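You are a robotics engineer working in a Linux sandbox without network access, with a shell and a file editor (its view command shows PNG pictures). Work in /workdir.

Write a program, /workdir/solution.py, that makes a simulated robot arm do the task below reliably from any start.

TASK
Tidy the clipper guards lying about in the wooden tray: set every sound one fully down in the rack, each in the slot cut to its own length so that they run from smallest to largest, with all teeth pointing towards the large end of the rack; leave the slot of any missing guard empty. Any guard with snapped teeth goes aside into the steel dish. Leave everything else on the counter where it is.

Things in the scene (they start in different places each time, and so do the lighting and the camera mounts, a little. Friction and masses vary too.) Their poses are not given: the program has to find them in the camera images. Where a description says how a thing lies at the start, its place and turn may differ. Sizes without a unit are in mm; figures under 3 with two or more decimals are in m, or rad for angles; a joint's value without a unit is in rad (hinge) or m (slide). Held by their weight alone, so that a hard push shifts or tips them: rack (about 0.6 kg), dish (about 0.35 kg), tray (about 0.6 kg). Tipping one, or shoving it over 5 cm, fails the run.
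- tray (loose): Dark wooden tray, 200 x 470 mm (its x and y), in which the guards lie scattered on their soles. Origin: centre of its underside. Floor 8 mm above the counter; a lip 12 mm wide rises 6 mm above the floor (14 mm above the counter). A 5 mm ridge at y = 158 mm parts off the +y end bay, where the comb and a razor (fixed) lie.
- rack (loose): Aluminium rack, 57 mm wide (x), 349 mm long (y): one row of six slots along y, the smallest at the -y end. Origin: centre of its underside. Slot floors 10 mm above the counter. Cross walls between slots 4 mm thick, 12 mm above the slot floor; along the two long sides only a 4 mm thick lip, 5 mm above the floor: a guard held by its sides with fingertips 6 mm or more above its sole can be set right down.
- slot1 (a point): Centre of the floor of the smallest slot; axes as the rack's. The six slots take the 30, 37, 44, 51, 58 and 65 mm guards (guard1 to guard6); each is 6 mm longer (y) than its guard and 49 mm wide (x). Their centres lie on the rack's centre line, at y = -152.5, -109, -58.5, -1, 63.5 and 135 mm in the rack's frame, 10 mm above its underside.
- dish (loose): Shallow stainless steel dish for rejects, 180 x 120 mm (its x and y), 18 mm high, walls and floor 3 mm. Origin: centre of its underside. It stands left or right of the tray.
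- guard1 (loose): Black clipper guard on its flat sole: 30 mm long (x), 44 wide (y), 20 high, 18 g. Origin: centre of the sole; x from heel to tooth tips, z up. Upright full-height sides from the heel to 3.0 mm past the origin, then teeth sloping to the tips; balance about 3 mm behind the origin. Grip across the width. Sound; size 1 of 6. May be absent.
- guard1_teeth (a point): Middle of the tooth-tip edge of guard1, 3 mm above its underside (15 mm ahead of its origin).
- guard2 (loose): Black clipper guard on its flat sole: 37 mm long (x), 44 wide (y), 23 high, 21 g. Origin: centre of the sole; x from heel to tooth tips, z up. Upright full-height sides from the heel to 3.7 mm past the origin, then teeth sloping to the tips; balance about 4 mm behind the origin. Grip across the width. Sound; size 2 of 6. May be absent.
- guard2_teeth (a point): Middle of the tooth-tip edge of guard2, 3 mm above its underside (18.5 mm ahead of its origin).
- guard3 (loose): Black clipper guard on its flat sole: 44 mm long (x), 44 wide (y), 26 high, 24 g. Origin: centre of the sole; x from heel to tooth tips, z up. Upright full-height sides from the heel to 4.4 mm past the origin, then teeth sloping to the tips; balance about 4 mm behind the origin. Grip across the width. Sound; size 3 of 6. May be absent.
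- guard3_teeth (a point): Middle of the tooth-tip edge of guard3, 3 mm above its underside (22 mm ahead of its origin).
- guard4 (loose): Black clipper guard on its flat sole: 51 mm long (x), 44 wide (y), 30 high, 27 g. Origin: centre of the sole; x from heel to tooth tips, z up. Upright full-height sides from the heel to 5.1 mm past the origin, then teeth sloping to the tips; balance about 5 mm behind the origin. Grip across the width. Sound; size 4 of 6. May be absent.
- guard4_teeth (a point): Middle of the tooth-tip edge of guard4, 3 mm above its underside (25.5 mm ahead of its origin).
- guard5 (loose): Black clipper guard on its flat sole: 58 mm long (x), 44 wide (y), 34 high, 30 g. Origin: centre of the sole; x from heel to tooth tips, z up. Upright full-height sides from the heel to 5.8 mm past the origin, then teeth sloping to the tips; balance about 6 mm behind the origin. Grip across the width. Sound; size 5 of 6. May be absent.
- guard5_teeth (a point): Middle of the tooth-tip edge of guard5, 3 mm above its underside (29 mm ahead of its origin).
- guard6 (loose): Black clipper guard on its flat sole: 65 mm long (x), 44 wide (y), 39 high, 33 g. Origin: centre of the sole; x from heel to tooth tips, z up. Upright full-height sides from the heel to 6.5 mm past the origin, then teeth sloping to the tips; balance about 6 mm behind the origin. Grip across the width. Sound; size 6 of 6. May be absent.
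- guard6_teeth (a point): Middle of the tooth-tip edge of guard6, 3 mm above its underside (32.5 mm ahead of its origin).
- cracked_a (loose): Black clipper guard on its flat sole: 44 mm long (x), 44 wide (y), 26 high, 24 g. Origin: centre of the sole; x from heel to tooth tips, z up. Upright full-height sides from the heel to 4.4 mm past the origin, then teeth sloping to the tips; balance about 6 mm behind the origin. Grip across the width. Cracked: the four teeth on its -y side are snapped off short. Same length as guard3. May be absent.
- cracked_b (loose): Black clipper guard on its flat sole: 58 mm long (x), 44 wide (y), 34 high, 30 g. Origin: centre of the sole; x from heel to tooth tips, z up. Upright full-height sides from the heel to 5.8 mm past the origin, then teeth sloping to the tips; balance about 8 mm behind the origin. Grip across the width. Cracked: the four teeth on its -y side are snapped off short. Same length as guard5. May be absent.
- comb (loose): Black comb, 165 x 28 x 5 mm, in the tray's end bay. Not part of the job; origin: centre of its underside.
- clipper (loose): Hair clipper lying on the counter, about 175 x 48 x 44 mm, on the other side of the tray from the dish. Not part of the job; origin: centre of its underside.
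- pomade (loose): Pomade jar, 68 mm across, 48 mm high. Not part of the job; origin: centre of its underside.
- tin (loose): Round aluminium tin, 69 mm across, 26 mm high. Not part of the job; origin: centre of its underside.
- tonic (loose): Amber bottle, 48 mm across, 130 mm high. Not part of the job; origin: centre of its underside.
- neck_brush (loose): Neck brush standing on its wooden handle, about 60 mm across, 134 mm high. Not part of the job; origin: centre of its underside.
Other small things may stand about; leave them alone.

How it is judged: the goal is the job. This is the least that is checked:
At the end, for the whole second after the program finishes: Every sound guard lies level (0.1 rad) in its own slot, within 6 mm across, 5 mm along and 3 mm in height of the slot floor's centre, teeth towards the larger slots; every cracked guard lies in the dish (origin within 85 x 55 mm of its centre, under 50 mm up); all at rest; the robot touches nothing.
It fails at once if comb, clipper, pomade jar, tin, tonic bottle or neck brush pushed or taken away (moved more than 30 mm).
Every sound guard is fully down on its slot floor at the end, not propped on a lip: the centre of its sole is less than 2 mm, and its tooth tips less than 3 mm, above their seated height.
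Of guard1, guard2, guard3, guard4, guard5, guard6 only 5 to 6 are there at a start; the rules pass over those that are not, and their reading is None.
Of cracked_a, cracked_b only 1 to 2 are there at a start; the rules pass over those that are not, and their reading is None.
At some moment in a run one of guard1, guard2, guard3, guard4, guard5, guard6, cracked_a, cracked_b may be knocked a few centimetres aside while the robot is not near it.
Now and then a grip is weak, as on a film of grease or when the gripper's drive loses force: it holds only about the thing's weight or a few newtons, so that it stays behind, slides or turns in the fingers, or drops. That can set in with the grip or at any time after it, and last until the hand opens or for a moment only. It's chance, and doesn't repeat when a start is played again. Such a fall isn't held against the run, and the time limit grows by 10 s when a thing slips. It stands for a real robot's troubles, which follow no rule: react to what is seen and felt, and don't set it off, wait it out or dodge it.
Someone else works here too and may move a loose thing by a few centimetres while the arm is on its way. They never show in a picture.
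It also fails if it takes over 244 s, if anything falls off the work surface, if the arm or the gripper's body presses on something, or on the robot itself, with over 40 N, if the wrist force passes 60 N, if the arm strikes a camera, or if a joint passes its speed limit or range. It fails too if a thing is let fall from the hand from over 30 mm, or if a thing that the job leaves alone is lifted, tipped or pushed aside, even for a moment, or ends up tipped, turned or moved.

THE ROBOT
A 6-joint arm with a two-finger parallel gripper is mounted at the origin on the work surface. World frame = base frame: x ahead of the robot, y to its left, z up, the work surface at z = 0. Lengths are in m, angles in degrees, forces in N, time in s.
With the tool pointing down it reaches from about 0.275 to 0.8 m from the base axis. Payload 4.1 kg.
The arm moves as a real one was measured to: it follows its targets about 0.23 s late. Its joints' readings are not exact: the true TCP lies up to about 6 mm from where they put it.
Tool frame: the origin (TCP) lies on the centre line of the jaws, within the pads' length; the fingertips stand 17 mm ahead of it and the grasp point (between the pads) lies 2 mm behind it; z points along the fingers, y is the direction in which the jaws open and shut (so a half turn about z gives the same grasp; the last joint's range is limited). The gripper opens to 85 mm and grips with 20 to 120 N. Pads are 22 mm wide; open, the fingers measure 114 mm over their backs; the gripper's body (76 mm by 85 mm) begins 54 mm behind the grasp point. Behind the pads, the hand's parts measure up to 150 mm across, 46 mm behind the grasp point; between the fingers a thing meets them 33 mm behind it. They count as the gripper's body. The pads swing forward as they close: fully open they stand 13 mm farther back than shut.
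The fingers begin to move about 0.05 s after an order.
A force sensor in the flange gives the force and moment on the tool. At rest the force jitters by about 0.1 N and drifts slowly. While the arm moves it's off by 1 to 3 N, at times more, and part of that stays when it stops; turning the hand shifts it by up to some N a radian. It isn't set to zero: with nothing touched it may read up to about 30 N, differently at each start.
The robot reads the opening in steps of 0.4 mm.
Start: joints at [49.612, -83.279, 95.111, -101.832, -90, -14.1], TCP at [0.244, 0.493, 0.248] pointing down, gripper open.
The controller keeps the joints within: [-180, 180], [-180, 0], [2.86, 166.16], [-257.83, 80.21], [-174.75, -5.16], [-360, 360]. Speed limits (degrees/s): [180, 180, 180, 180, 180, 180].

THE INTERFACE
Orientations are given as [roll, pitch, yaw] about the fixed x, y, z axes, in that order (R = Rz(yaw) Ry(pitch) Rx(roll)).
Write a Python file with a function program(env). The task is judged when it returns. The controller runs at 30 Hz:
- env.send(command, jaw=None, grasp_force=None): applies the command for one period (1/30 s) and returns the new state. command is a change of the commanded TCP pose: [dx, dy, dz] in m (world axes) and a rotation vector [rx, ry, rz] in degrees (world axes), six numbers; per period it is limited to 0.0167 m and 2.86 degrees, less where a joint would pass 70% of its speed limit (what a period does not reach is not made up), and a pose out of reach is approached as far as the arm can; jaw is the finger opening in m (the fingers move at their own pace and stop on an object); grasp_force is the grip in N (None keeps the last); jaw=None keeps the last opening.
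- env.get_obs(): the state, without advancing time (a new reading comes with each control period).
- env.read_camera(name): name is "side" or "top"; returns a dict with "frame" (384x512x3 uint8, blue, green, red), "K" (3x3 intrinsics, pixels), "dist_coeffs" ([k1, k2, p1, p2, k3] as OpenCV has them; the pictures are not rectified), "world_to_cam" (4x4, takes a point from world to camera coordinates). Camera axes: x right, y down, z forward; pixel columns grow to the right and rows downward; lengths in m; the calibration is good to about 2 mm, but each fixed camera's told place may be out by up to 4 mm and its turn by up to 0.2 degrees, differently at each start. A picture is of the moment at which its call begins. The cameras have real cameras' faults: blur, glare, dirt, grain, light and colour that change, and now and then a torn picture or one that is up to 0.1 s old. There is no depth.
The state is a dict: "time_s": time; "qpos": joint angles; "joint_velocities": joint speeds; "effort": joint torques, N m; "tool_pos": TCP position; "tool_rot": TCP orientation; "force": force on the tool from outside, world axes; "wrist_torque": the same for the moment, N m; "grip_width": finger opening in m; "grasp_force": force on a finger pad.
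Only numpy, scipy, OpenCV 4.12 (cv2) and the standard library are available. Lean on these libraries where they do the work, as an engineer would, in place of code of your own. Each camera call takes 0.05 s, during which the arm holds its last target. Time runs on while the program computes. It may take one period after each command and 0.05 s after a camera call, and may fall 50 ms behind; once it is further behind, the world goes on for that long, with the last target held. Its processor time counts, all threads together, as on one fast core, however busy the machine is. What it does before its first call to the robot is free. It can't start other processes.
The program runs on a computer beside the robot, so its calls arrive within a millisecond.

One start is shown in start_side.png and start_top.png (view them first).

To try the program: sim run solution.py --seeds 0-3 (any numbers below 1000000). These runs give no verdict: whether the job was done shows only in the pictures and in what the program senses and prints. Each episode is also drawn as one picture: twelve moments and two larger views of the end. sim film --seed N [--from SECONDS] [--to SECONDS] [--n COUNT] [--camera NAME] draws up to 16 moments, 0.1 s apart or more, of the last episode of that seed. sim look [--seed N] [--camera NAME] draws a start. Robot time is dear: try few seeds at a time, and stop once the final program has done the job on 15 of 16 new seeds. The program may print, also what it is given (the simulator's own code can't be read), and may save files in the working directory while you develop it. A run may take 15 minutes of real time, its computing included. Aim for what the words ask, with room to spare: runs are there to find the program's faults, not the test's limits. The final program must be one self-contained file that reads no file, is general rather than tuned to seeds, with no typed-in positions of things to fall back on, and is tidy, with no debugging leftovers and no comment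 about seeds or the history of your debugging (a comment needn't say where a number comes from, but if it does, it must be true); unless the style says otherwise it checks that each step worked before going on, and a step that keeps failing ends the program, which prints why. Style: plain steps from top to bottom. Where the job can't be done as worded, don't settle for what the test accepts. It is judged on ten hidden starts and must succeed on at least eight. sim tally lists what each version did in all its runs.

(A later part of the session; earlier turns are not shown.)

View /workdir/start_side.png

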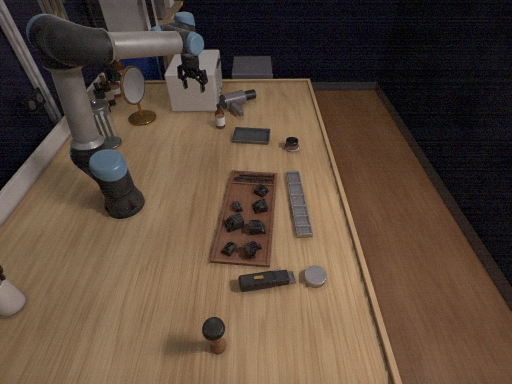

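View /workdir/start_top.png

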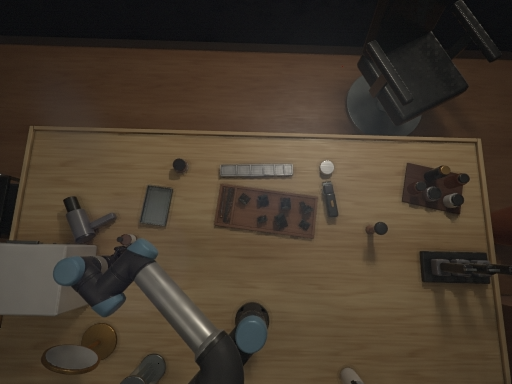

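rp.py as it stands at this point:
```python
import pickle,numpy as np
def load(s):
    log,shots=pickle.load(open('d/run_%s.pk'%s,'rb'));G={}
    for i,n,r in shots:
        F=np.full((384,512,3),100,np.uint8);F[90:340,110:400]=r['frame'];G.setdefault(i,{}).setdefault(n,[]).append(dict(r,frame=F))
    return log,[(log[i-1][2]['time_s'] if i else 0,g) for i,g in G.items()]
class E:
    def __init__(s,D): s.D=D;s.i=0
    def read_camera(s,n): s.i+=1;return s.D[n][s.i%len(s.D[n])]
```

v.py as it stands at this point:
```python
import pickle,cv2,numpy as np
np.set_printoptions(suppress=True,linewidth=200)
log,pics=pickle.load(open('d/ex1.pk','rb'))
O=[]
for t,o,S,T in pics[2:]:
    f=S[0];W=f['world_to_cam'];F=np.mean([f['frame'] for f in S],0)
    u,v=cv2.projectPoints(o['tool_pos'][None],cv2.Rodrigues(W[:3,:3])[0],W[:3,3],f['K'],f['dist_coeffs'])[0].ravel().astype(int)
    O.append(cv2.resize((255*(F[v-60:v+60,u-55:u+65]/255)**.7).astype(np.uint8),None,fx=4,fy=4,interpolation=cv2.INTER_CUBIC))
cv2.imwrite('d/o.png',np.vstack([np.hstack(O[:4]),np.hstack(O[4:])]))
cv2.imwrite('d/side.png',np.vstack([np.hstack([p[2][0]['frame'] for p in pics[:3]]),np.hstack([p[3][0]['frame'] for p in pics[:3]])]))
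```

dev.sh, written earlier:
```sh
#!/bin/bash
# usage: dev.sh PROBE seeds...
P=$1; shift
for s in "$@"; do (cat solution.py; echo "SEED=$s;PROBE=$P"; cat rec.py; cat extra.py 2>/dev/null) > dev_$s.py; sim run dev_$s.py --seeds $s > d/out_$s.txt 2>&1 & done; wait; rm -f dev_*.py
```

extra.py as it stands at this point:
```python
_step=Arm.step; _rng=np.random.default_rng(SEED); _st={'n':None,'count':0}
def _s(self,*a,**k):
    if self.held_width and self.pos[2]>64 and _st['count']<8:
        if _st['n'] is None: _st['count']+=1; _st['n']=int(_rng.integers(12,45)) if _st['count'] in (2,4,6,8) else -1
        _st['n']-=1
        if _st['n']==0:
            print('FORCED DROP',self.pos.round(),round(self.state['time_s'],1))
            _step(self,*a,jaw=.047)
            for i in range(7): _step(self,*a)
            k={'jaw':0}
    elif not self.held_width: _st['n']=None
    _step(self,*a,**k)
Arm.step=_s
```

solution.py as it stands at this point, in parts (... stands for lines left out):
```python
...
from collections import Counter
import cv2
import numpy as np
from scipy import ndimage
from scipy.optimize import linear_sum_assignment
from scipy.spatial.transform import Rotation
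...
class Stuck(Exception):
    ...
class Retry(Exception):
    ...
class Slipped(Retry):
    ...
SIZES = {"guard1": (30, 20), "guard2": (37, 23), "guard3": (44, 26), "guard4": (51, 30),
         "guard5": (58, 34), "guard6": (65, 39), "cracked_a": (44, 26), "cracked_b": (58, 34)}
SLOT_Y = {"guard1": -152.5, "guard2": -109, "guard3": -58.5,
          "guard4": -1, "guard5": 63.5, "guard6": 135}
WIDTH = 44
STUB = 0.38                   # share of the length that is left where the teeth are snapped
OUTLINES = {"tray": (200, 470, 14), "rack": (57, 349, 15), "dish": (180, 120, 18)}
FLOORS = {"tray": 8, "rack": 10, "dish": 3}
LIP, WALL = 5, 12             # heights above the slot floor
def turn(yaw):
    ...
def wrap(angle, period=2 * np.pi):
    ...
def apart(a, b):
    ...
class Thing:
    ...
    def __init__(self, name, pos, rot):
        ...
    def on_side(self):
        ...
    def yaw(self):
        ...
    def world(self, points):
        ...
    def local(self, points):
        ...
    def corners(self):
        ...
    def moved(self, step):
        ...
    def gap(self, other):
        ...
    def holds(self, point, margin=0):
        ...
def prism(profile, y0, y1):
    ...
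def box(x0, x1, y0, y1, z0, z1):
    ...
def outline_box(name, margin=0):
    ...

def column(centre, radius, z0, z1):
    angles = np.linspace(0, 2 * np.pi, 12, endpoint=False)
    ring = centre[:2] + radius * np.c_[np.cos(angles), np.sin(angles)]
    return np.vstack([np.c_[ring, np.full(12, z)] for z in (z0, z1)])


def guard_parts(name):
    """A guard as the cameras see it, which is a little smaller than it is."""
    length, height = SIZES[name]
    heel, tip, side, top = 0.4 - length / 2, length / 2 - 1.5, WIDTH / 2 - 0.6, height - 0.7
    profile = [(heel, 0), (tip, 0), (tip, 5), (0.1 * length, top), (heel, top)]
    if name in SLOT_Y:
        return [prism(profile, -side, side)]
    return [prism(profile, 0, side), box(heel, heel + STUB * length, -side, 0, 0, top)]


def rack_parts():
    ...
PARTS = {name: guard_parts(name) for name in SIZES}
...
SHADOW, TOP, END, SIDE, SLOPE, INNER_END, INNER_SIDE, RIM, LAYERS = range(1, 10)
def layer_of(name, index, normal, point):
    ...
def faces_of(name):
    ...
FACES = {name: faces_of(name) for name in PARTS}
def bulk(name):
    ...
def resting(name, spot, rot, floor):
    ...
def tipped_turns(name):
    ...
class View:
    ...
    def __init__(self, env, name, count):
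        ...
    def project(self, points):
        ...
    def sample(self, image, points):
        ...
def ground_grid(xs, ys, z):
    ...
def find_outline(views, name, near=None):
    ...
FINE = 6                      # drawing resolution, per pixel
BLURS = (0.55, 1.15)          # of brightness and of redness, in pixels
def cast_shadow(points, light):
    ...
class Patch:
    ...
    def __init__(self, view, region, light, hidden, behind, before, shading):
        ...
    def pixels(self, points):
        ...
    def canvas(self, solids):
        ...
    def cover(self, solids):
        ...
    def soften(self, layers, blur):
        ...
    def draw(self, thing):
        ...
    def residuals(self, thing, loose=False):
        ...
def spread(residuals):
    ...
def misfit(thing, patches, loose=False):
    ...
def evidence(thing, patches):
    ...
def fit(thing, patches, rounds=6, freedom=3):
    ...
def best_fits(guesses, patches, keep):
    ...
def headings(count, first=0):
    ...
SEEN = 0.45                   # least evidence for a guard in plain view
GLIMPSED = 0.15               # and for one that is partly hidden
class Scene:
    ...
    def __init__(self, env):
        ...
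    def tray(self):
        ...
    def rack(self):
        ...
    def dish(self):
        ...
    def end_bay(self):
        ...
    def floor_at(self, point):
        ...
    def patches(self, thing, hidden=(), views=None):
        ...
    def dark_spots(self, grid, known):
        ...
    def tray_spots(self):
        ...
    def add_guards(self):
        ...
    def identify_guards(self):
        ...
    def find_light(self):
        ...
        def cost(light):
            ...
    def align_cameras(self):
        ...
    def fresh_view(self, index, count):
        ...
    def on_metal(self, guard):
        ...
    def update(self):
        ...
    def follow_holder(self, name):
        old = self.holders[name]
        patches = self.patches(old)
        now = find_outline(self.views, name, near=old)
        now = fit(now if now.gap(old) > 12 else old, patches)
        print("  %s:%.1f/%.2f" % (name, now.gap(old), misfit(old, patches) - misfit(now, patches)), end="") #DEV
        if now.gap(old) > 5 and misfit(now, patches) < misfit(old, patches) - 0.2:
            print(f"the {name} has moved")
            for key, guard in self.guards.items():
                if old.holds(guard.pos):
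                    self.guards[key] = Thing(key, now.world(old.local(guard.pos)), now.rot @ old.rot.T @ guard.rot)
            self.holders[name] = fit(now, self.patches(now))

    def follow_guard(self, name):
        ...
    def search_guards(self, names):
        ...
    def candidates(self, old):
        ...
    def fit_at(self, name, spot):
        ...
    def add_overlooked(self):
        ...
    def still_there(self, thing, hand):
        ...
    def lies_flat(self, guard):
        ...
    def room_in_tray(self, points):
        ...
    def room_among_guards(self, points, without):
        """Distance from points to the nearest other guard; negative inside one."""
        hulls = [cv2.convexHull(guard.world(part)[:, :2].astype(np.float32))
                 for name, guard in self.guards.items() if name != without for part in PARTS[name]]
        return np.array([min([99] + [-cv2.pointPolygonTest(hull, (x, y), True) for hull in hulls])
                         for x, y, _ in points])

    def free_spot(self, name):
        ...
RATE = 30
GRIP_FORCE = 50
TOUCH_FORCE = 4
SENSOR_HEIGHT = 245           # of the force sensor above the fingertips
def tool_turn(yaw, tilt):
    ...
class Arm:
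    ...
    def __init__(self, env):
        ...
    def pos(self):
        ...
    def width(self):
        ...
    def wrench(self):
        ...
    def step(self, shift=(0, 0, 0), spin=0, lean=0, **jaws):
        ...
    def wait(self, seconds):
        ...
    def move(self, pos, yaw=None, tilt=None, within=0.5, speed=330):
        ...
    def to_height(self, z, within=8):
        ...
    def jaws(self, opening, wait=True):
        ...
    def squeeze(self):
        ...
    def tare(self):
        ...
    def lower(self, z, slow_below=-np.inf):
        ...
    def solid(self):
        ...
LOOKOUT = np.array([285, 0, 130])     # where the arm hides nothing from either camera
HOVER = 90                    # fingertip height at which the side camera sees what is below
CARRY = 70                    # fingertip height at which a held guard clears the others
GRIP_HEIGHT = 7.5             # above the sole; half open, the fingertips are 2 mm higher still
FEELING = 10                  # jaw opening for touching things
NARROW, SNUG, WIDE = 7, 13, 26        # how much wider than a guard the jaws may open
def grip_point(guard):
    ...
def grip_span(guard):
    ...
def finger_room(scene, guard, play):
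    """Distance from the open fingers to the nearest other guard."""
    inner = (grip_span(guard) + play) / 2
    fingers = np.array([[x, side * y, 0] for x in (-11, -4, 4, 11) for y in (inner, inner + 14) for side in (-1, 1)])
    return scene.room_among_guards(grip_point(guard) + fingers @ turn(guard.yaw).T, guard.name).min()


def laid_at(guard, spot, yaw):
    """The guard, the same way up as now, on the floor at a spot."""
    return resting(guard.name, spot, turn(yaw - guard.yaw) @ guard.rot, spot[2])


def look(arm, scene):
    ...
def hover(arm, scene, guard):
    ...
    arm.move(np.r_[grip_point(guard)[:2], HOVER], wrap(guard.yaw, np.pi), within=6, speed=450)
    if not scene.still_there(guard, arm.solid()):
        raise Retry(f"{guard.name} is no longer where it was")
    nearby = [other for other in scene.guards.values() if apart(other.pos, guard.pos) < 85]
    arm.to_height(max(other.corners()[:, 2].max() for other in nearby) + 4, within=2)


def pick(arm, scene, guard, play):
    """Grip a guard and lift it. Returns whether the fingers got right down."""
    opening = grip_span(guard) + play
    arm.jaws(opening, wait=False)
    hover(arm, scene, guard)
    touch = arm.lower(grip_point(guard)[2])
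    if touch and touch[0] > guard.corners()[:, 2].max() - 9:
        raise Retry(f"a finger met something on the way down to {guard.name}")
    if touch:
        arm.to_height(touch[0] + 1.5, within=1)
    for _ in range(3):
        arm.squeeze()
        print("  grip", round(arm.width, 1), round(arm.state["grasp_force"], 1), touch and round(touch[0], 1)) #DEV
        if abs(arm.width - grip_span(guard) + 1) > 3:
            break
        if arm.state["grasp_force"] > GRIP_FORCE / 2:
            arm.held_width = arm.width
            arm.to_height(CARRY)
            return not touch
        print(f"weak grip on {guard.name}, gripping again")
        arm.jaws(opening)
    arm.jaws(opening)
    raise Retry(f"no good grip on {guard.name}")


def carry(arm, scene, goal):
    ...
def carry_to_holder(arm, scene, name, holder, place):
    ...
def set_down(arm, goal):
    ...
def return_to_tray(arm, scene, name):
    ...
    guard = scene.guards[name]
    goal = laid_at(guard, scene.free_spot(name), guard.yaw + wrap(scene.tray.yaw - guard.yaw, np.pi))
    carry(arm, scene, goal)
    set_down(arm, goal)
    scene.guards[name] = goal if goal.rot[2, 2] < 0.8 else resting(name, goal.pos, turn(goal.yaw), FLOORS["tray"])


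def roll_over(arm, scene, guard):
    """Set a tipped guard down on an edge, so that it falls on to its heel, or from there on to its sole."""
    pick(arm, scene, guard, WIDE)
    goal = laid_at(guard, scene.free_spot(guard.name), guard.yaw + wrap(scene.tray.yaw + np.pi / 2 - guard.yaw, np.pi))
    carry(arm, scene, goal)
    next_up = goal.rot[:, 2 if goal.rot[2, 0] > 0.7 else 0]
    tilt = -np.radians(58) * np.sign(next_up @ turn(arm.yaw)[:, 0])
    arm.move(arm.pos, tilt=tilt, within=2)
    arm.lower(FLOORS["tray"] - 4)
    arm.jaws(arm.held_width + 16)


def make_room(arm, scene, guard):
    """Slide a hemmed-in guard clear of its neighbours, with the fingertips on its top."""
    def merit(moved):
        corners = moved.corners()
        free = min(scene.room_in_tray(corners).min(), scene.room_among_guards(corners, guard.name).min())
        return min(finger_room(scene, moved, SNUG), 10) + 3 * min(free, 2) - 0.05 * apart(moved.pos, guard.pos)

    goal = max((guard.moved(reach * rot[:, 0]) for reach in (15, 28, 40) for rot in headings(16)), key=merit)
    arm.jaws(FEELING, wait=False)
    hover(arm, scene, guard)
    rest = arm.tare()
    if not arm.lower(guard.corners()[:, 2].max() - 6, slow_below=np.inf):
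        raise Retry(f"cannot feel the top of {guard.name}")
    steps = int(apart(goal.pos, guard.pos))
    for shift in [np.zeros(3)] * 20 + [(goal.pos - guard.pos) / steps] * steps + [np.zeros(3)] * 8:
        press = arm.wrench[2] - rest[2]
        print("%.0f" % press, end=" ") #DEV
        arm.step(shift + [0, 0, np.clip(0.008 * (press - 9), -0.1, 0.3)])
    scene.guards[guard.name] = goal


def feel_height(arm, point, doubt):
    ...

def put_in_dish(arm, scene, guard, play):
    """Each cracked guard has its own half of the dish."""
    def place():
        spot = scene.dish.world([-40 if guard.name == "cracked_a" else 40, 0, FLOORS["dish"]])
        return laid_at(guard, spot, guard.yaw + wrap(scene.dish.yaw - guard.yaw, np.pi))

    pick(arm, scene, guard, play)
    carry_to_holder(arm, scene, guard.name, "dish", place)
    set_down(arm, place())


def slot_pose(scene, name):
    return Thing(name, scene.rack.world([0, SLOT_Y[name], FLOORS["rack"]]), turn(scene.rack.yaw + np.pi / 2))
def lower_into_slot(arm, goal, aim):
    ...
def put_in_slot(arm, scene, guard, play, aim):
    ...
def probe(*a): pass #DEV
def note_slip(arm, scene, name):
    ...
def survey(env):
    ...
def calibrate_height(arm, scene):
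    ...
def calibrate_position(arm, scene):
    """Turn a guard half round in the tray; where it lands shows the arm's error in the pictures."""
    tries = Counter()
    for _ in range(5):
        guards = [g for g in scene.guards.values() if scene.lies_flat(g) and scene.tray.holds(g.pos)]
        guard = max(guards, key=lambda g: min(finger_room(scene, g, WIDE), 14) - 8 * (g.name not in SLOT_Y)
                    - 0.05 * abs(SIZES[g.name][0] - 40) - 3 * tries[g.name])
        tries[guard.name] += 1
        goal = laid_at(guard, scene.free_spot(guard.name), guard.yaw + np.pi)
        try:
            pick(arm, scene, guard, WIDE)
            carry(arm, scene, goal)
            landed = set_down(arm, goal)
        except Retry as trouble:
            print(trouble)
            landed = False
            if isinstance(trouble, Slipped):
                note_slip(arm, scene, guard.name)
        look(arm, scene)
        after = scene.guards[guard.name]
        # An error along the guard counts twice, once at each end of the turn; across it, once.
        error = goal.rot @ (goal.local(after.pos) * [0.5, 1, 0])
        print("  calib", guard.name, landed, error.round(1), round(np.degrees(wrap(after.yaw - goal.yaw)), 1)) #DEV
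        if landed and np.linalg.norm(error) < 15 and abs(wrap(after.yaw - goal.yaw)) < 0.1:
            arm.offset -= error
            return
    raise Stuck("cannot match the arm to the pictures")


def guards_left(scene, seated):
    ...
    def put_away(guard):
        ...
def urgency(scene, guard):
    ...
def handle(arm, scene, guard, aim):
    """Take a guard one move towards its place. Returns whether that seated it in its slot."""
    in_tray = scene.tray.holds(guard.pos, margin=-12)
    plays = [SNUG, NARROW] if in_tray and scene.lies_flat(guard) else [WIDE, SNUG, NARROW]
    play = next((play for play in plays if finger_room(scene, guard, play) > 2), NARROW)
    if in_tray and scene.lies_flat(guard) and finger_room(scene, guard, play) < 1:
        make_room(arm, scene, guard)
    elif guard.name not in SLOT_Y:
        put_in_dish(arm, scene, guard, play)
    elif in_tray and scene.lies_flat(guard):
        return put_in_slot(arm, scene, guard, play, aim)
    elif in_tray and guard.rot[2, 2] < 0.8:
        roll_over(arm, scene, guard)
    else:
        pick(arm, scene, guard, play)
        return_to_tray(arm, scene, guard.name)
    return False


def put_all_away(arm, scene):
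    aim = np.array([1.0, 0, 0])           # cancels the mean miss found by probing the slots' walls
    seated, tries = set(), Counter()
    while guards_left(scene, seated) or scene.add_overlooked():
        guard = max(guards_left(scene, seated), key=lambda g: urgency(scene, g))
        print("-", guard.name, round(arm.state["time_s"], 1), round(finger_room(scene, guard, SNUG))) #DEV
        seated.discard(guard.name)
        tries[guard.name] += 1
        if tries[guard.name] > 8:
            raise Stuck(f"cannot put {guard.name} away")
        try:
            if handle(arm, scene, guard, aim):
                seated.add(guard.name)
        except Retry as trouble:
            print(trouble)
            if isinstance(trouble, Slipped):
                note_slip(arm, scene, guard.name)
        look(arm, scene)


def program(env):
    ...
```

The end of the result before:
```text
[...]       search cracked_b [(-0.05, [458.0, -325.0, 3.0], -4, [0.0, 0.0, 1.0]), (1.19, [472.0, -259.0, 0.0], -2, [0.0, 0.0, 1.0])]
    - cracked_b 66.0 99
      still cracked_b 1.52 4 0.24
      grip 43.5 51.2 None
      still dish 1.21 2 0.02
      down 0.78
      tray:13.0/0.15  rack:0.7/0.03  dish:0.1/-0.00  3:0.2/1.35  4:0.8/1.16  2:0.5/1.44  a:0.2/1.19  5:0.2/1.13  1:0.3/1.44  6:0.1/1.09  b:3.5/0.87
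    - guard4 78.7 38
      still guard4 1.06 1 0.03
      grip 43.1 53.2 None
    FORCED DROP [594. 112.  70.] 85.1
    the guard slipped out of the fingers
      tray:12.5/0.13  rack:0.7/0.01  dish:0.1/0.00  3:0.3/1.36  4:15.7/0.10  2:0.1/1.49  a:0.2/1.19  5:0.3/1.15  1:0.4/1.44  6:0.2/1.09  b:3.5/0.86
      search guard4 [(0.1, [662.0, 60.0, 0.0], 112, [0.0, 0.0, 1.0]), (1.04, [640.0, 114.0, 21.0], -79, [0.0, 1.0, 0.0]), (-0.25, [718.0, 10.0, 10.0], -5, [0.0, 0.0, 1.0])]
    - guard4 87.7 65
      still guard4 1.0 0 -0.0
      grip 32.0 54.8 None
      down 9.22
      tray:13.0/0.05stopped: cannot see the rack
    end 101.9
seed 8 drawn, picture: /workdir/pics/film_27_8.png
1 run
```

```bash
cd /workdir; cat > v.py <<'E'
import sys,cv2
from rp import *
log,G=load(sys.argv[1]);t0,t1=map(float,sys.argv[2:4]);O=[]
for t,g in G:
    if 'top' in g and t0<=t<=t1:
        a=g['top'][1]['frame'][140:250,170:340];b=g['side'][1]['frame'][130:280,180:350]
        o=cv2.resize(np.vstack([a,b]),None,fx=3,fy=3,interpolation=cv2.INTER_CUBIC);cv2.putText(o,'%.1f'%t,(5,25),0,.8,(255,255,255),2);O.append(o)
while len(O)%4: O.append(O[0]*0)
cv2.imwrite('d/o.png',np.vstack([np.hstack(O[i:i+4]) for i in range(0,len(O),4)]))
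E
python3 v.py 8 40 110; sim film --seed 8 --from 87 --to 101 --n 16 --camera side; python3 - <<'E'
from rp import *
np.set_printoptions(suppress=True,linewidth=200)
log,G=load(8)
for c,k,o in log[::3]:
    if 46<o['time_s']<48.5 or 91<o['time_s']<95.5: print(round(o['time_s'],1),(o['tool_pos']*1e3).round(),o['tool_rot'][2].round(),o['force'].round(),round(o['grip_width']*1e3),round(o['grasp_force']))
E
```

View /workdir/d/o.png

```text
picture: /workdir/pics/part_0_8.png
46.1 [634.  97. 112.] -35.0 [-2. 13.  6.] 60 0
46.2 [634.  97. 108.] -35.0 [-1. 13.  6.] 60 0
46.3 [634.  97.  99.] -35.0 [-1. 13.  6.] 60 0
46.4 [634.  97.  88.] -35.0 [-1. 13.  5.] 60 0
46.5 [634.  97.  79.] -35.0 [-1. 13.  4.] 60 0
46.6 [634.  97.  75.] -35.0 [-2. 14.  6.] 60 0
46.7 [634.  97.  73.] -35.0 [-1. 14.  6.] 60 0
46.8 [634.  97.  72.] -35.0 [-1. 14.  6.] 60 0
46.9 [634.  97.  72.] -35.0 [-1. 13.  6.] 60 0
47.0 [634.  97.  71.] -35.0 [-1. 14.  6.] 60 0
47.1 [634.  97.  70.] -35.0 [-2. 13.  6.] 60 0
47.2 [634.  97.  68.] -35.0 [-1. 13.  6.] 60 0
47.3 [634.  97.  66.] -35.0 [-1. 13.  5.] 60 0
47.4 [634.  97.  64.] -35.0 [-1. 13.  5.] 60 0
47.5 [634.  97.  62.] -35.0 [-1. 13.  6.] 60 0
47.6 [634.  97.  59.] -35.0 [-1. 14.  5.] 60 0
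47.7 [634.  97.  57.] -35.0 [-1. 14.  5.] 60 0
47.8 [634.  97.  55.] -35.0 [-1. 13.  5.] 60 0
47.9 [634.  97.  53.] -35.0 [-1. 14.  5.] 60 0
48.0 [634.  97.  51.] -35.0 [-1. 14.  6.] 60 0
48.1 [634.  97.  48.] -35.0 [-2. 13.  5.] 60 0
48.2 [634.  97.  46.] -35.0 [-1. 13.  6.] 60 0
48.3 [634.  97.  44.] -35.0 [-1. 13.  5.] 60 0
48.4 [634.  97.  42.] -35.0 [-1. 13.  5.] 60 0
48.5 [634.  97.  40.] -35.0 [-1. 13.  6.] 60 0
91.0 [657. 111. 113.] -79.0 [ 4. 16.  5.] 56 0
91.1 [658. 111. 113.] -79.0 [ 5. 16.  5.] 56 0
91.2 [658. 111. 110.] -79.0 [ 5. 16.  5.] 56 0
91.3 [659. 111. 102.] -79.0 [ 5. 16.  5.] 56 0
91.4 [659. 111.  91.] -79.0 [ 4. 16.  5.] 56 0
91.5 [659. 111.  81.] -79.0 [ 4. 16.  4.] 56 0
91.6 [659. 111.  75.] -79.0 [ 5. 16.  5.] 56 0
91.7 [658. 111.  72.] -79.0 [ 5. 16.  5.] 56 0
91.8 [658. 111.  71.] -79.0 [ 5. 15.  5.] 56 0
91.9 [658. 111.  71.] -79.0 [ 5. 16.  5.] 56 0
92.0 [659. 111.  70.] -79.0 [ 5. 15.  5.] 56 0
92.1 [659. 111.  69.] -79.0 [ 5. 16.  6.] 56 0
92.2 [659. 111.  67.] -79.0 [ 5. 16.  5.] 56 0
92.3 [659. 111.  65.] -79.0 [ 4. 16.  5.] 56 0
92.4 [659. 111.  63.] -79.0 [ 4. 16.  5.] 56 0
92.5 [659. 111.  61.] -79.0 [ 5. 16.  5.] 56 0
92.6 [659. 111.  59.] -79.0 [ 5. 16.  6.] 56 0
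92.7 [659. 111.  57.] -79.0 [ 4. 16.  5.] 56 0
92.8 [659. 111.  55.] -79.0 [ 4. 16.  5.] 56 0
92.9 [658. 111.  52.] -79.0 [ 5. 15.  6.] 56 0
93.0 [658. 111.  50.] -79.0 [ 5. 15.  6.] 56 0
93.1 [658. 111.  48.] -79.0 [ 4. 16.  6.] 56 0
93.2 [659. 111.  46.] -79.0 [ 4. 15.  5.] 56 0
93.3 [659. 111.  44.] -79.0 [ 5. 16.  5.] 56 0
93.4 [659. 111.  41.] -79.0 [ 5. 15.  6.] 56 0
93.5 [659. 111.  39.] -79.0 [ 5. 16.  5.] 56 0
93.6 [658. 111.  37.] -79.0 [ 4. 16.  4.] 56 0
93.7 [658. 111.  35.] -79.0 [ 4. 16.  5.] 56 0
93.8 [658. 111.  33.] -79.0 [ 5. 16.  5.] 56 0
93.9 [658. 111.  32.] -79.0 [ 5. 16.  6.] 56 0
94.0 [658. 111.  31.] -79.0 [ 4. 16.  5.] 56 0
94.1 [658. 111.  31.] -79.0 [ 4. 16.  5.] 55 0
94.2 [659. 111.  31.] -79.0 [ 5. 16.  6.] 40 1
94.3 [659. 111.  32.] -79.0 [ 7. 15. 18.] 32 53
94.4 [659. 111.  32.] -79.0 [ 3. 15. 20.] 32 55
94.5 [659. 111.  32.] -79.0 [ 5. 16. 16.] 32 52
94.6 [659. 111.  33.] -79.0 [ 4. 16. -1.] 32 50
94.7 [658. 111.  39.] -79.0 [ 5. 17. -1.] 32 50
94.8 [658. 111.  52.] -79.0 [ 5. 16. -2.] 32 51
94.9 [658. 111.  67.] -79.0 [ 4. 14. -1.] 32 52
95.0 [659. 111.  79.] -79.0 [ 5. 16. -0.] 32 51
95.1 [658. 111.  86.] -79.0 [ 5. 16. -0.] 32 51
95.2 [658. 111.  90.] -79.0 [ 5. 16. -1.] 32 51
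95.3 [658. 110.  91.] -79.0 [ 4. 16. -1.] 32 51
95.4 [656. 108.  92.] -78.0 [ 5. 16. -1.] 32 51
```

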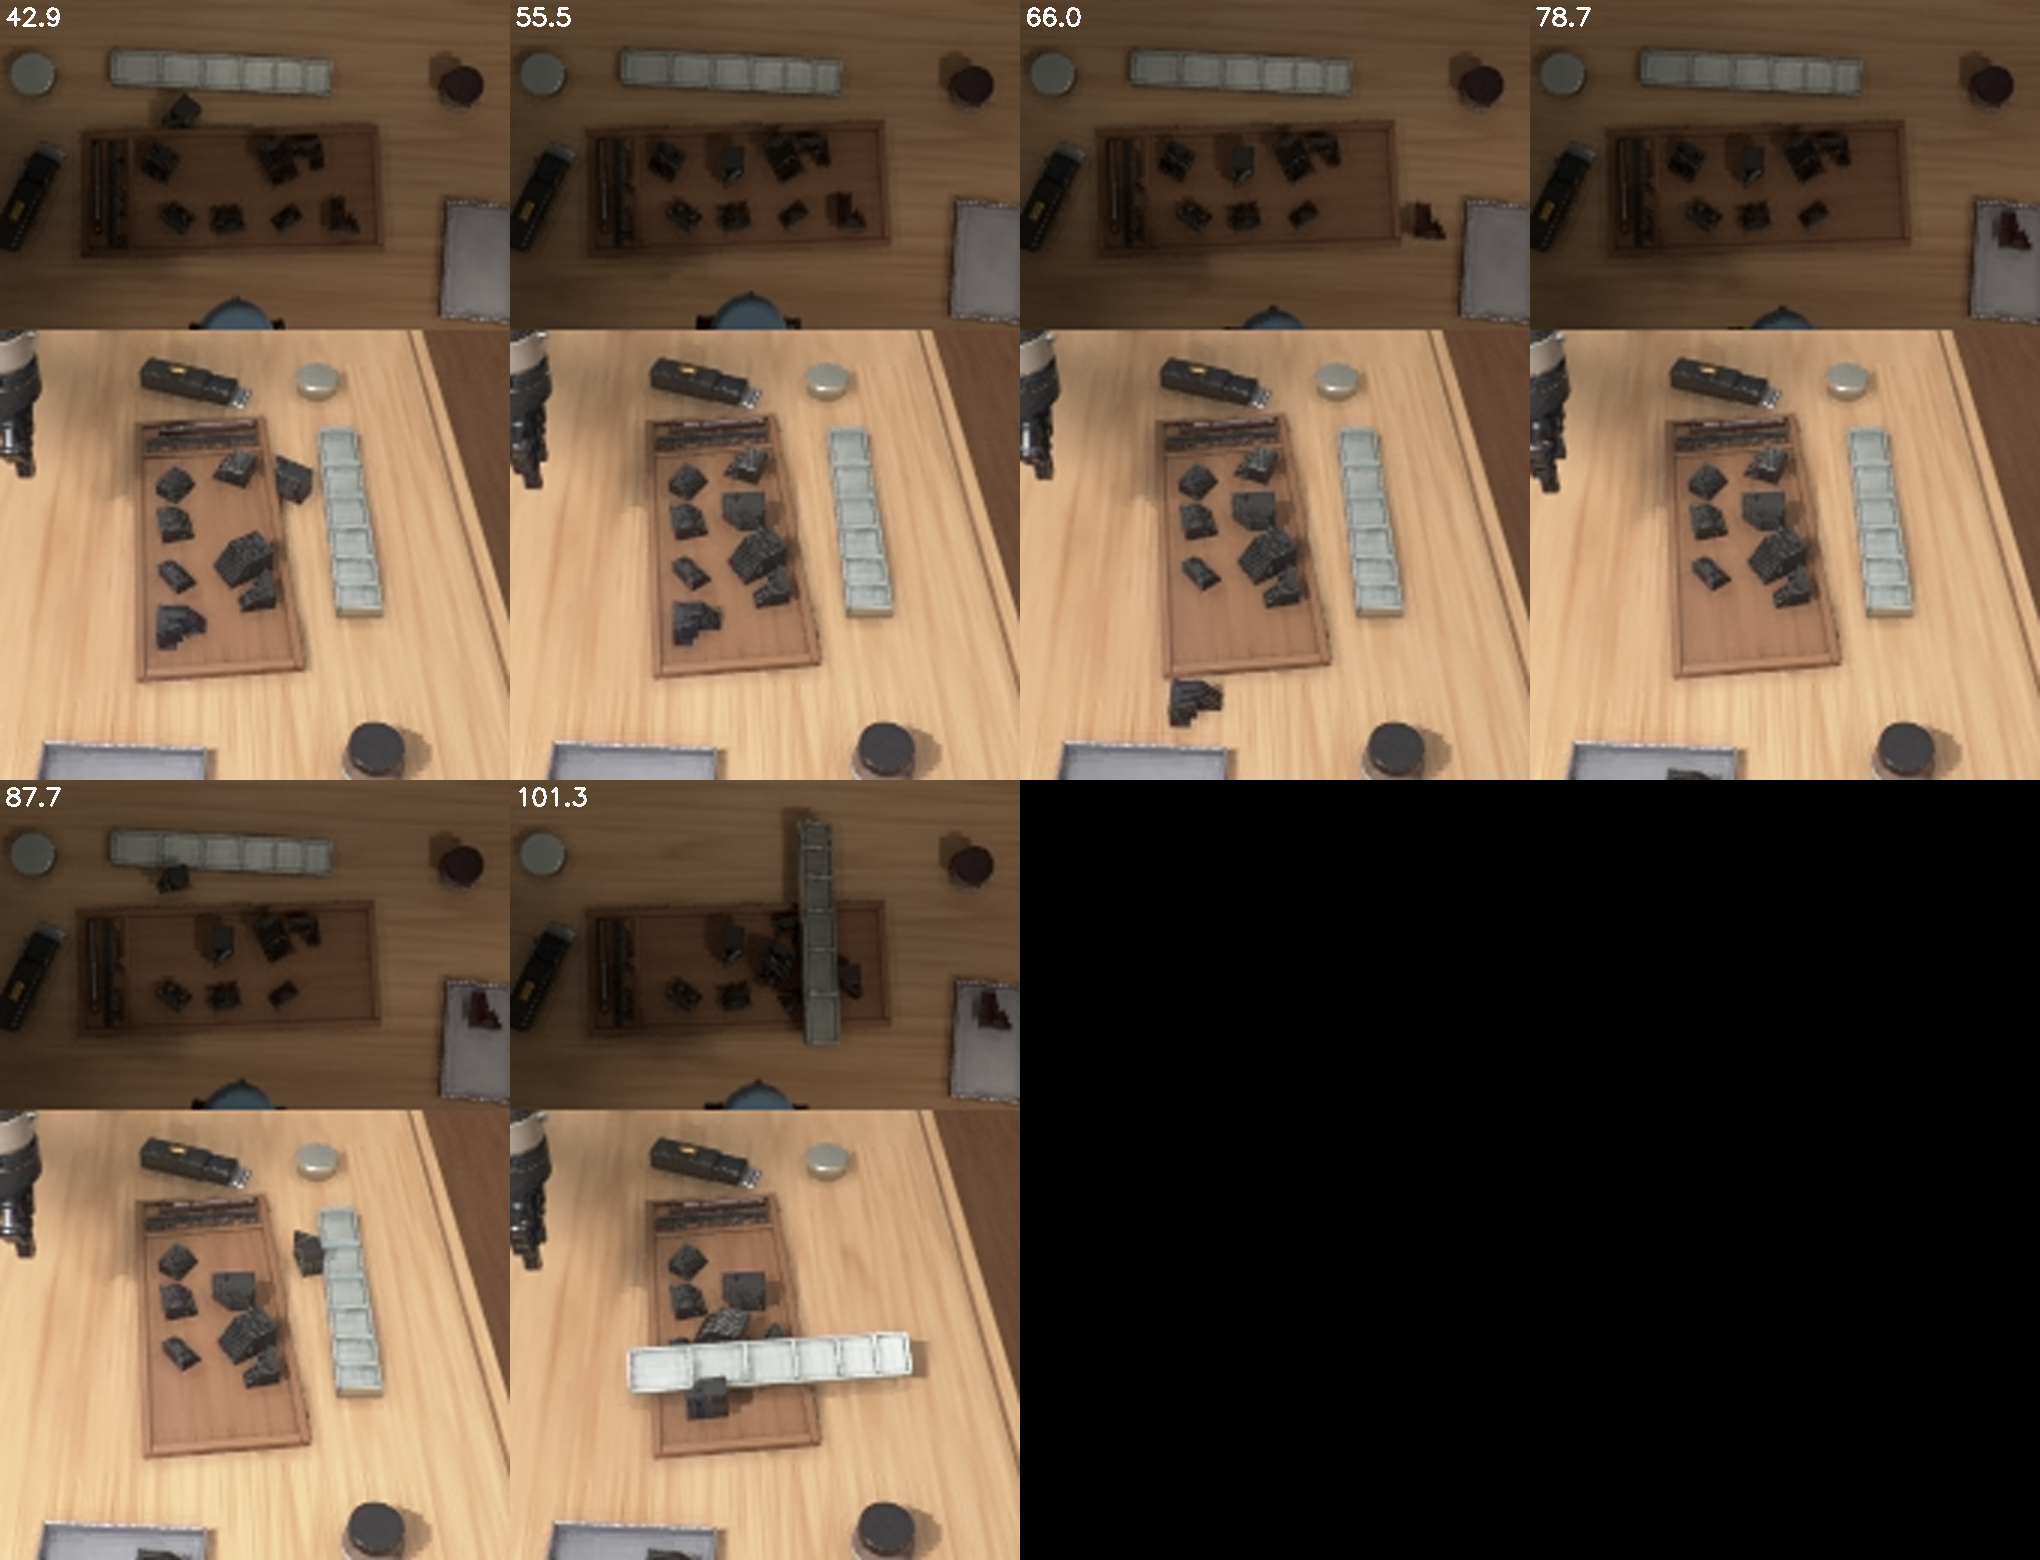

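```bash
cd /workdir; python3 - <<'E'
s=open('solution.py').read()
s=s.replace("misfit(old, patches) - 0.2:","misfit(old, patches) - 0.12:")
s=s.replace('''def laid_at(''','''def finger_height(scene, guard, play):
    """How far down the fingers may go, so as not to catch the tray, the rack or the dish with the guard."""
    point, reach = grip_point(guard), (grip_span(guard) + play) / 2 + 15
    sweep = footprint(point + box(-13, 13, -reach, reach, 0, 0) @ turn(guard.yaw).T)
    solids = [holder.world(part) for holder in scene.holders.values() for part in PARTS[holder.name]]
    return max([point[2]] + [solid[:, 2].max() + 0.5 for solid in solids
                             if cv2.intersectConvexConvex(sweep, footprint(solid))[0] > 0])


def bite(scene, guard, play):
    """How much of the guard's height the fingers get hold of."""
    return guard.corners()[:, 2].max() - finger_height(scene, guard, play)


def laid_at(''')
s=s.replace('''def guard_parts(''','''def footprint(points):
    return cv2.convexHull(points[:, :2].astype(np.float32))


def guard_parts(''')
s=s.replace('''        hulls = [cv2.convexHull(guard.world(part)[:, :2].astype(np.float32))
                 for name, guard in self.guards.items() if name != without for part in PARTS[name]]
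        return np.array([min([99] + [-cv2.pointPolygonTest(hull, (x, y), True) for hull in hulls])
                         for x, y, _ in points])
''','''        return distances(points, [guard.world(part) for name, guard in self.guards.items() if name != without
                                  for part in PARTS[name]])
''')
s=s.replace('''def guard_parts(''','''def distances(points, solids):
    """Level distance from each point to the nearest solid; negative inside one."""
    hulls = [footprint(solid) for solid in solids]
    return np.array([min([99] + [-cv2.pointPolygonTest(hull, (x, y), True) for hull in hulls]) for x, y, _ in points])


def guard_parts(''')
s=s.replace('"""Distance from points to the nearest other guard; negative inside one."""','"""Distance from points to the nearest other guard."""')
s=s.replace('''    touch = arm.lower(grip_point(guard)[2])
''','''    height = finger_height(scene, guard, play)
    touch = arm.lower(height)
''').replace("            return not touch\n","            return not touch and height < grip_point(guard)[2] + 0.5\n")
s=s.replace('''        corners = moved.corners()
        free = min(scene.room_in_tray(corners).min(), scene.room_among_guards(corners, guard.name).min())
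        return min(finger_room(scene, moved, SNUG), 10) + 3 * min(free, 2) - 0.05 * apart(moved.pos, guard.pos)
''','''        corners = moved.corners()
        to_rims = (scene.room_in_tray(corners) if scene.tray.holds(guard.pos)
                   else distances(corners, [holder.corners() for holder in scene.holders.values()]))
        free = min(to_rims.min(), scene.room_among_guards(corners, guard.name).min(), 2)
        grip = min(finger_room(scene, moved, SNUG), 10) + min(bite(scene, moved, SNUG), 12)
        return grip + 3 * free - 0.05 * apart(moved.pos, guard.pos)
''').replace("Slide a hemmed-in guard clear of its neighbours, with","Slide a hemmed-in guard to where it can be gripped, with")
a=s.index("    plays = [SNUG");b=s.index("    elif guard.name not in SLOT_Y:")
s=s[:a]+'''    well_seen = scene.lies_flat(guard) and not scene.on_metal(guard)
    plays = [play for play in ([] if well_seen else [WIDE]) + [SNUG, NARROW]
             if finger_room(scene, guard, play) > 1.5 and bite(scene, guard, play) > 5]
    play = plays[0] if plays else NARROW
    if well_seen and not plays:
        make_room(arm, scene, guard)
'''+s[b:]
s=s.replace("    elif in_tray and scene.lies_flat(guard):","    elif in_tray and well_seen:")
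s=s.replace('''def roll_over(arm, scene, guard):''','def roll_over(arm, scene, guard, play):').replace("    pick(arm, scene, guard, WIDE)\n    goal = laid_at(guard, scene.free_spot(guard.name), guard.yaw + wrap(scene.tray.yaw + np.pi / 2","    pick(arm, scene, guard, play)\n    goal = laid_at(guard, scene.free_spot(guard.name), guard.yaw + wrap(scene.tray.yaw + np.pi / 2").replace("        roll_over(arm, scene, guard)","        roll_over(arm, scene, guard, play)")
s=s.replace('''        print("%.0f" % press, end=" ") #DEV\n''','')
s=s.replace('''round(finger_room(scene, guard, SNUG))) #DEV''','''round(finger_room(scene, guard, SNUG)), guard.pos.round(), guard.rot[2].round(1)) #DEV''')
open('solution.py','w').write(s)
E
sed -i "s/_st\['count'\] in (2,4,6,8)/_st['count'] in (2,5)/" extra.py
./dev.sh 0 8 11; cat d/out_{8,11}.txt | grep -vE "^      (still|tray)" | cut -c1-420
```

```text
seed 8: ran (76.38 s, 10.28 s of it while the program computed)
  peaks (forces smoothed over 0.04 s; joint_speed as a share of its limit): {'wrist_N': 12.96, 'joint_speed': 0.53}; upsets: ['rack was moved 16 mm at 7.7 s', 'cracked_a knocked at 14.0 s']
  printed:
    found cracked_a, cracked_b, guard1, guard2, guard3, guard4, guard5, guard6
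      dish:0.1/0.00  6:0.1/1.28  5:0.2/1.26  3:0.1/1.45  b:0.2/1.13  a:0.1/1.20  4:0.7/1.06  1:0.2/1.52  2:0.2/1.26
      floor 1.89
      grip 42.7 51.7 None
      down 0.67
      search guard6 [(0.47, [556.0, -51.0, 8.0], -153, [0.0, 0.0, 1.0]), (0.43, [555.0, -52.0, 8.0], -155, [0.0, 0.0, 1.0])]
      search cracked_a [(0.13, [572.0, -146.0, 8.0], 157, [0.0, 0.0, 1.0]), (0.19, [559.0, -75.0, 8.0], -150, [0.0, 0.0, 1.0])]
      search cracked_a [(0.12, [571.0, -147.0, 8.0], 155, [0.0, 0.0, 1.0]), (1.15, [568.0, -100.0, 8.0], -169, [0.0, 0.0, 1.0])]
      calib guard2 True [-2.3 -0.9  0. ] -1.1
    - guard5 31.0 19 [556.  40.   8.] [0. 0. 1.]
      grip 43.1 53.5 None
    FORCED DROP [634.  71.  70.] 39.4
    the guard slipped out of the fingers
    - guard5 42.0 72 [688.  88.  10.] [0. 0. 1.]
    guard5 is no longer where it was
    - guard5 46.6 73 [688.  88.  10.] [0. 0. 1.]
    guard5 is no longer where it was
    - guard5 51.2 73 [688.  88.  10.] [0. 0. 1.]
    guard5 is no longer where it was
    - guard5 55.8 73 [688.  88.  10.] [0. 0. 1.]
    guard5 is no longer where it was
    - guard5 60.4 72 [688.  88.  10.] [0. 0. 1.]
    guard5 is no longer where it was
    - guard5 65.1 72 [688.  88.  10.] [0. 0. 1.]
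    guard5 is no longer where it was
    - guard5 69.8 72 [688.  88.  10.] [0. 0. 1.]
    guard5 is no longer where it was
    - guard5 74.3 73 [688.  88.  10.] [0. 0. 1.]
    stopped: cannot put guard5 away
    end 75.0
seed 8 drawn, picture: /workdir/pics/film_28_8.png
1 run
seed 11: ran (201.65 s, 24.62 s of it while the program computed)
  peaks (forces smoothed over 0.04 s; joint_speed as a share of its limit): {'wrist_N': 19.33, 'joint_speed': 0.59}; upsets: ['guard6 knocked at 20.9 s']
  printed:
    found cracked_a, cracked_b, guard1, guard2, guard3, guard4, guard5, guard6
      floor 1.84
      grip 42.7 52.8 None
      down None
      search guard2 [(0.25, [539.0, 57.0, 8.0], 148, [0.0, 0.0, 1.0]), (0.32, [533.0, 57.0, 8.0], -115, [0.0, 0.0, 1.0])]
      search guard6 [(0.34, [459.0, 75.0, 8.0], 121, [0.0, 0.0, 1.0]), (0.51, [533.0, 82.0, 29.0], 153, [0.0, -1.0, 0.0])]
      search guard3 [(0.87, [418.0, -206.0, 8.0], -155, [0.0, 0.0, 1.0]), (0.82, [418.0, -206.0, 8.0], -154, [0.0, 0.0, 1.0])]
      search guard2 [(0.05, [528.0, 59.0, 8.0], 165, [0.0, 0.0, 1.0]), (0.7, [497.0, 80.0, 25.0], 160, [-0.8, 0.0, -0.6])]
      calib guard3 False [-2.3  0.8  0. ] 2.0
      grip 42.3 49.6 None
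    FORCED DROP [438. -30.  70.] 34.5
    the guard slipped out of the fingers
      search guard6 [(0.48, [536.0, 83.0, 30.0], 150, [0.0, -1.0, 0.0]), (0.5, [534.0, 82.0, 29.0], 152, [0.0, -1.0, 0.0])]
      search guard2 [(0.19, [505.0, 85.0, 26.0], 168, [-0.7, 0.1, -0.7]), (0.29, [533.0, 58.0, 8.0], -115, [0.0, 0.0, 1.0])]
      search guard2 [(0.45, [500.0, 81.0, 26.0], 165, [-0.7, 0.1, -0.7]), (0.72, [483.0, 84.0, 17.0], 159, [0.3, -0.0, 1.0])]
      calib guard1 False [5.9 7.6 0. ] 169.5
      grip 43.1 52.7 None
      down None
      search guard5 [(0.66, [510.0, -19.0, 8.0], -172, [0.0, 0.0, 1.0]), (0.69, [510.0, -19.0, 8.0], -173, [0.0, 0.0, 1.0]), (0.34, [535.0, 79.0, 29.0], 150, [0.0, -1.0, 0.0])]
      search guard6 [(0.39, [536.0, 83.0, 34.0], 152, [-0.0, -1.0, 0.0]), (0.63, [511.0, -19.0, 8.0], -173, [0.0, 0.0, 1.0]), (0.35, [530.0, 68.0, 8.0], -33, [0.0, 0.0, 1.0])]
      search guard2 [(0.27, [490.0, 86.0, 17.0], 153, [0.3, 0.0, 1.0]), (0.49, [518.0, -19.0, 8.0], -81, [0.0, 0.0, 1.0]), (0.19, [534.0, 63.0, 8.0], 61, [0.0, 0.0, 1.0])]
      search guard6 [(0.44, [535.0, 82.0, 34.0], 153, [-0.0, -1.0, 0.0]), (0.4, [529.0, 68.0, 8.0], -33, [0.0, 0.0, 1.0])]
      search guard2 [(0.27, [490.0, 86.0, 17.0], 153, [0.3, 0.0, 1.0]), (0.23, [532.0, 59.0, 8.0], -115, [0.0, 0.0, 1.0])]
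      search guard2 [(0.72, [484.0, 84.0, 17.0], 157, [0.3, 0.0, 1.0]), (0.7, [480.0, 88.0, 8.0], 158, [0.0, 0.0, 1.0])]
      calib guard5 False [-3.4 -0.   0. ] -1.5
      grip 42.3 49.8 None
      down 0.63
      search guard6 [(0.49, [533.0, 80.0, 37.0], 153, [0.0, -1.0, -0.0]), (0.52, [525.0, 62.0, 8.0], 153, [0.0, 0.0, 1.0])]
      calib guard1 True [-3.9  0.8  0. ] 1.4
    - cracked_b 72.1 14 [ 508. -220.    8.] [0. 0. 1.]
      grip 43.1 52.9 None
    FORCED DROP [ 495. -199.   70.] 78.8
    the guard slipped out of the fingers
      search cracked_b [(0.4, [510.0, -175.0, 8.0], -27, [0.0, 0.0, 1.0]), (0.77, [504.0, -199.0, 8.0], -26, [0.0, 0.0, 1.0]), (0.57, [424.0, -222.0, 37.0], -67, [1.0, 0.0, 0.0])]
      search guard3 [(0.75, [418.0, -206.0, 8.0], -154, [0.0, 0.0, 1.0]), (0.47, [505.0, -185.0, 8.0], 101, [0.0, 0.0, 1.0]), (0.79, [418.0, -206.0, 8.0], -155, [0.0, 0.0, 1.0])]
      search guard6 [(0.52, [525.0, 62.0, 8.0], 153, [0.0, 0.0, 1.0]), (0.53, [524.0, 62.0, 8.0], 152, [0.0, 0.0, 1.0])]
    - cracked_a 80.6 14 [ 430. -124.    8.] [0. 0. 1.]
      grip 42.7 51.5 None
      down 1.92
      search guard6 [(0.51, [525.0, 61.0, 8.0], 152, [0.0, 0.0, 1.0]), (0.51, [525.0, 61.0, 8.0], 152, [0.0, 0.0, 1.0])]
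    - guard3 96.4 29 [ 418. -206.    8.] [0. 0. 1.]
      grip 43.1 50.1 None
      slot 2.42 [1. 0. 0.]
      feel -0.38
      search guard6 [(0.51, [525.0, 61.0, 8.0], 152, [0.0, 0.0, 1.0]), (0.54, [525.0, 61.0, 8.0], 153, [0.0, 0.0, 1.0])]
    - guard1 112.8 38 [426. -39.   8.] [0. 0. 1.]
      grip 42.3 49.2 None
      slot 2.75 [1. 0. 0.]
      feel -0.41
      search guard6 [(0.53, [525.0, 61.0, 8.0], 153, [0.0, 0.0, 1.0]), (0.53, [525.0, 62.0, 8.0], 152, [0.0, 0.0, 1.0])]
    - guard5 128.7 10 [511. -18.   8.] [0. 0. 1.]
      grip 43.1 53.5 None
      slot 2.12 [1. 0. 0.]
      feel -0.1
    - guard6 145.3 24 [525.  62.   8.] [0. 0. 1.]
      grip 41.9 50.0 None
      slot 2.09 [1. 0. 0.]
      feel None
    guard6 is not right down in its slot
      search guard2 [(0.29, [494.0, 83.0, 16.0], 155, [0.2, 0.0, 1.0]), (0.52, [500.0, 78.0, 30.0], -121, [-0.0, 0.0, -1.0])]
    - guard6 161.6 25 [673. 254.  10.] [0. 0. 1.]
    guard6 is no longer where it was
      search guard2 [(0.59, [503.0, 76.0, 35.0], -119, [-0.2, -0.1, -1.0]), (0.5, [501.0, 78.0, 30.0], -121, [-0.0, 0.0, -1.0])]
    - guard6 166.9 25 [673. 254.  10.] [0. 0. 1.]
    guard6 is no longer where it was
      search guard2 [(0.57, [501.0, 77.0, 33.0], -118, [-0.2, -0.0, -1.0]), (0.51, [500.0, 78.0, 30.0], -120, [-0.0, 0.0, -1.0])]
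    - guard6 172.1 25 [673. 254.  10.] [0. 0. 1.]
    guard6 is no longer where it was
      search guard2 [(0.6, [502.0, 76.0, 34.0], -119, [-0.1, -0.1, -1.0]), (0.51, [501.0, 78.0, 30.0], -122, [-0.0, 0.0, -1.0])]
    - guard6 177.3 25 [673. 254.  10.] [0. 0. 1.]
    guard6 is no longer where it was
      search guard2 [(0.58, [502.0, 77.0, 34.0], -117, [-0.2, -0.1, -1.0]), (0.5, [501.0, 78.0, 30.0], -121, [-0.0, 0.0, -1.0])]
    - guard6 182.5 25 [673. 254.  10.] [0. 0. 1.]
    guard6 is no longer where it was
      search guard2 [(0.61, [501.0, 76.0, 34.0], -119, [-0.2, -0.0, -1.0]), (0.52, [501.0, 78.0, 30.0], -121, [-0.0, 0.0, -1.0])]
    - guard6 188.5 25 [673. 254.  10.] [0. 0. 1.]
    guard6 is no longer where it was
      search guard2 [(0.57, [502.0, 76.0, 36.0], -119, [-0.2, -0.1, -1.0]), (0.5, [500.0, 78.0, 30.0], -121, [-0.0, 0.0, -1.0])]
    - guard6 193.8 25 [673. 254.  10.] [0. 0. 1.]
    guard6 is no longer where it was
      search guard2 [(0.61, [502.0, 76.0, 35.0], -119, [-0.2, -0.1, -1.0]), (0.53, [500.0, 78.0, 30.0], -120, [-0.0, 0.0, -1.0])]
    - guard6 198.8 25 [673. 254.  10.] [0. 0. 1.]
    stopped: cannot put guard6 away
    end 200.2
seed 11 drawn, picture: /workdir/pics/film_29_11.png
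1 run
```

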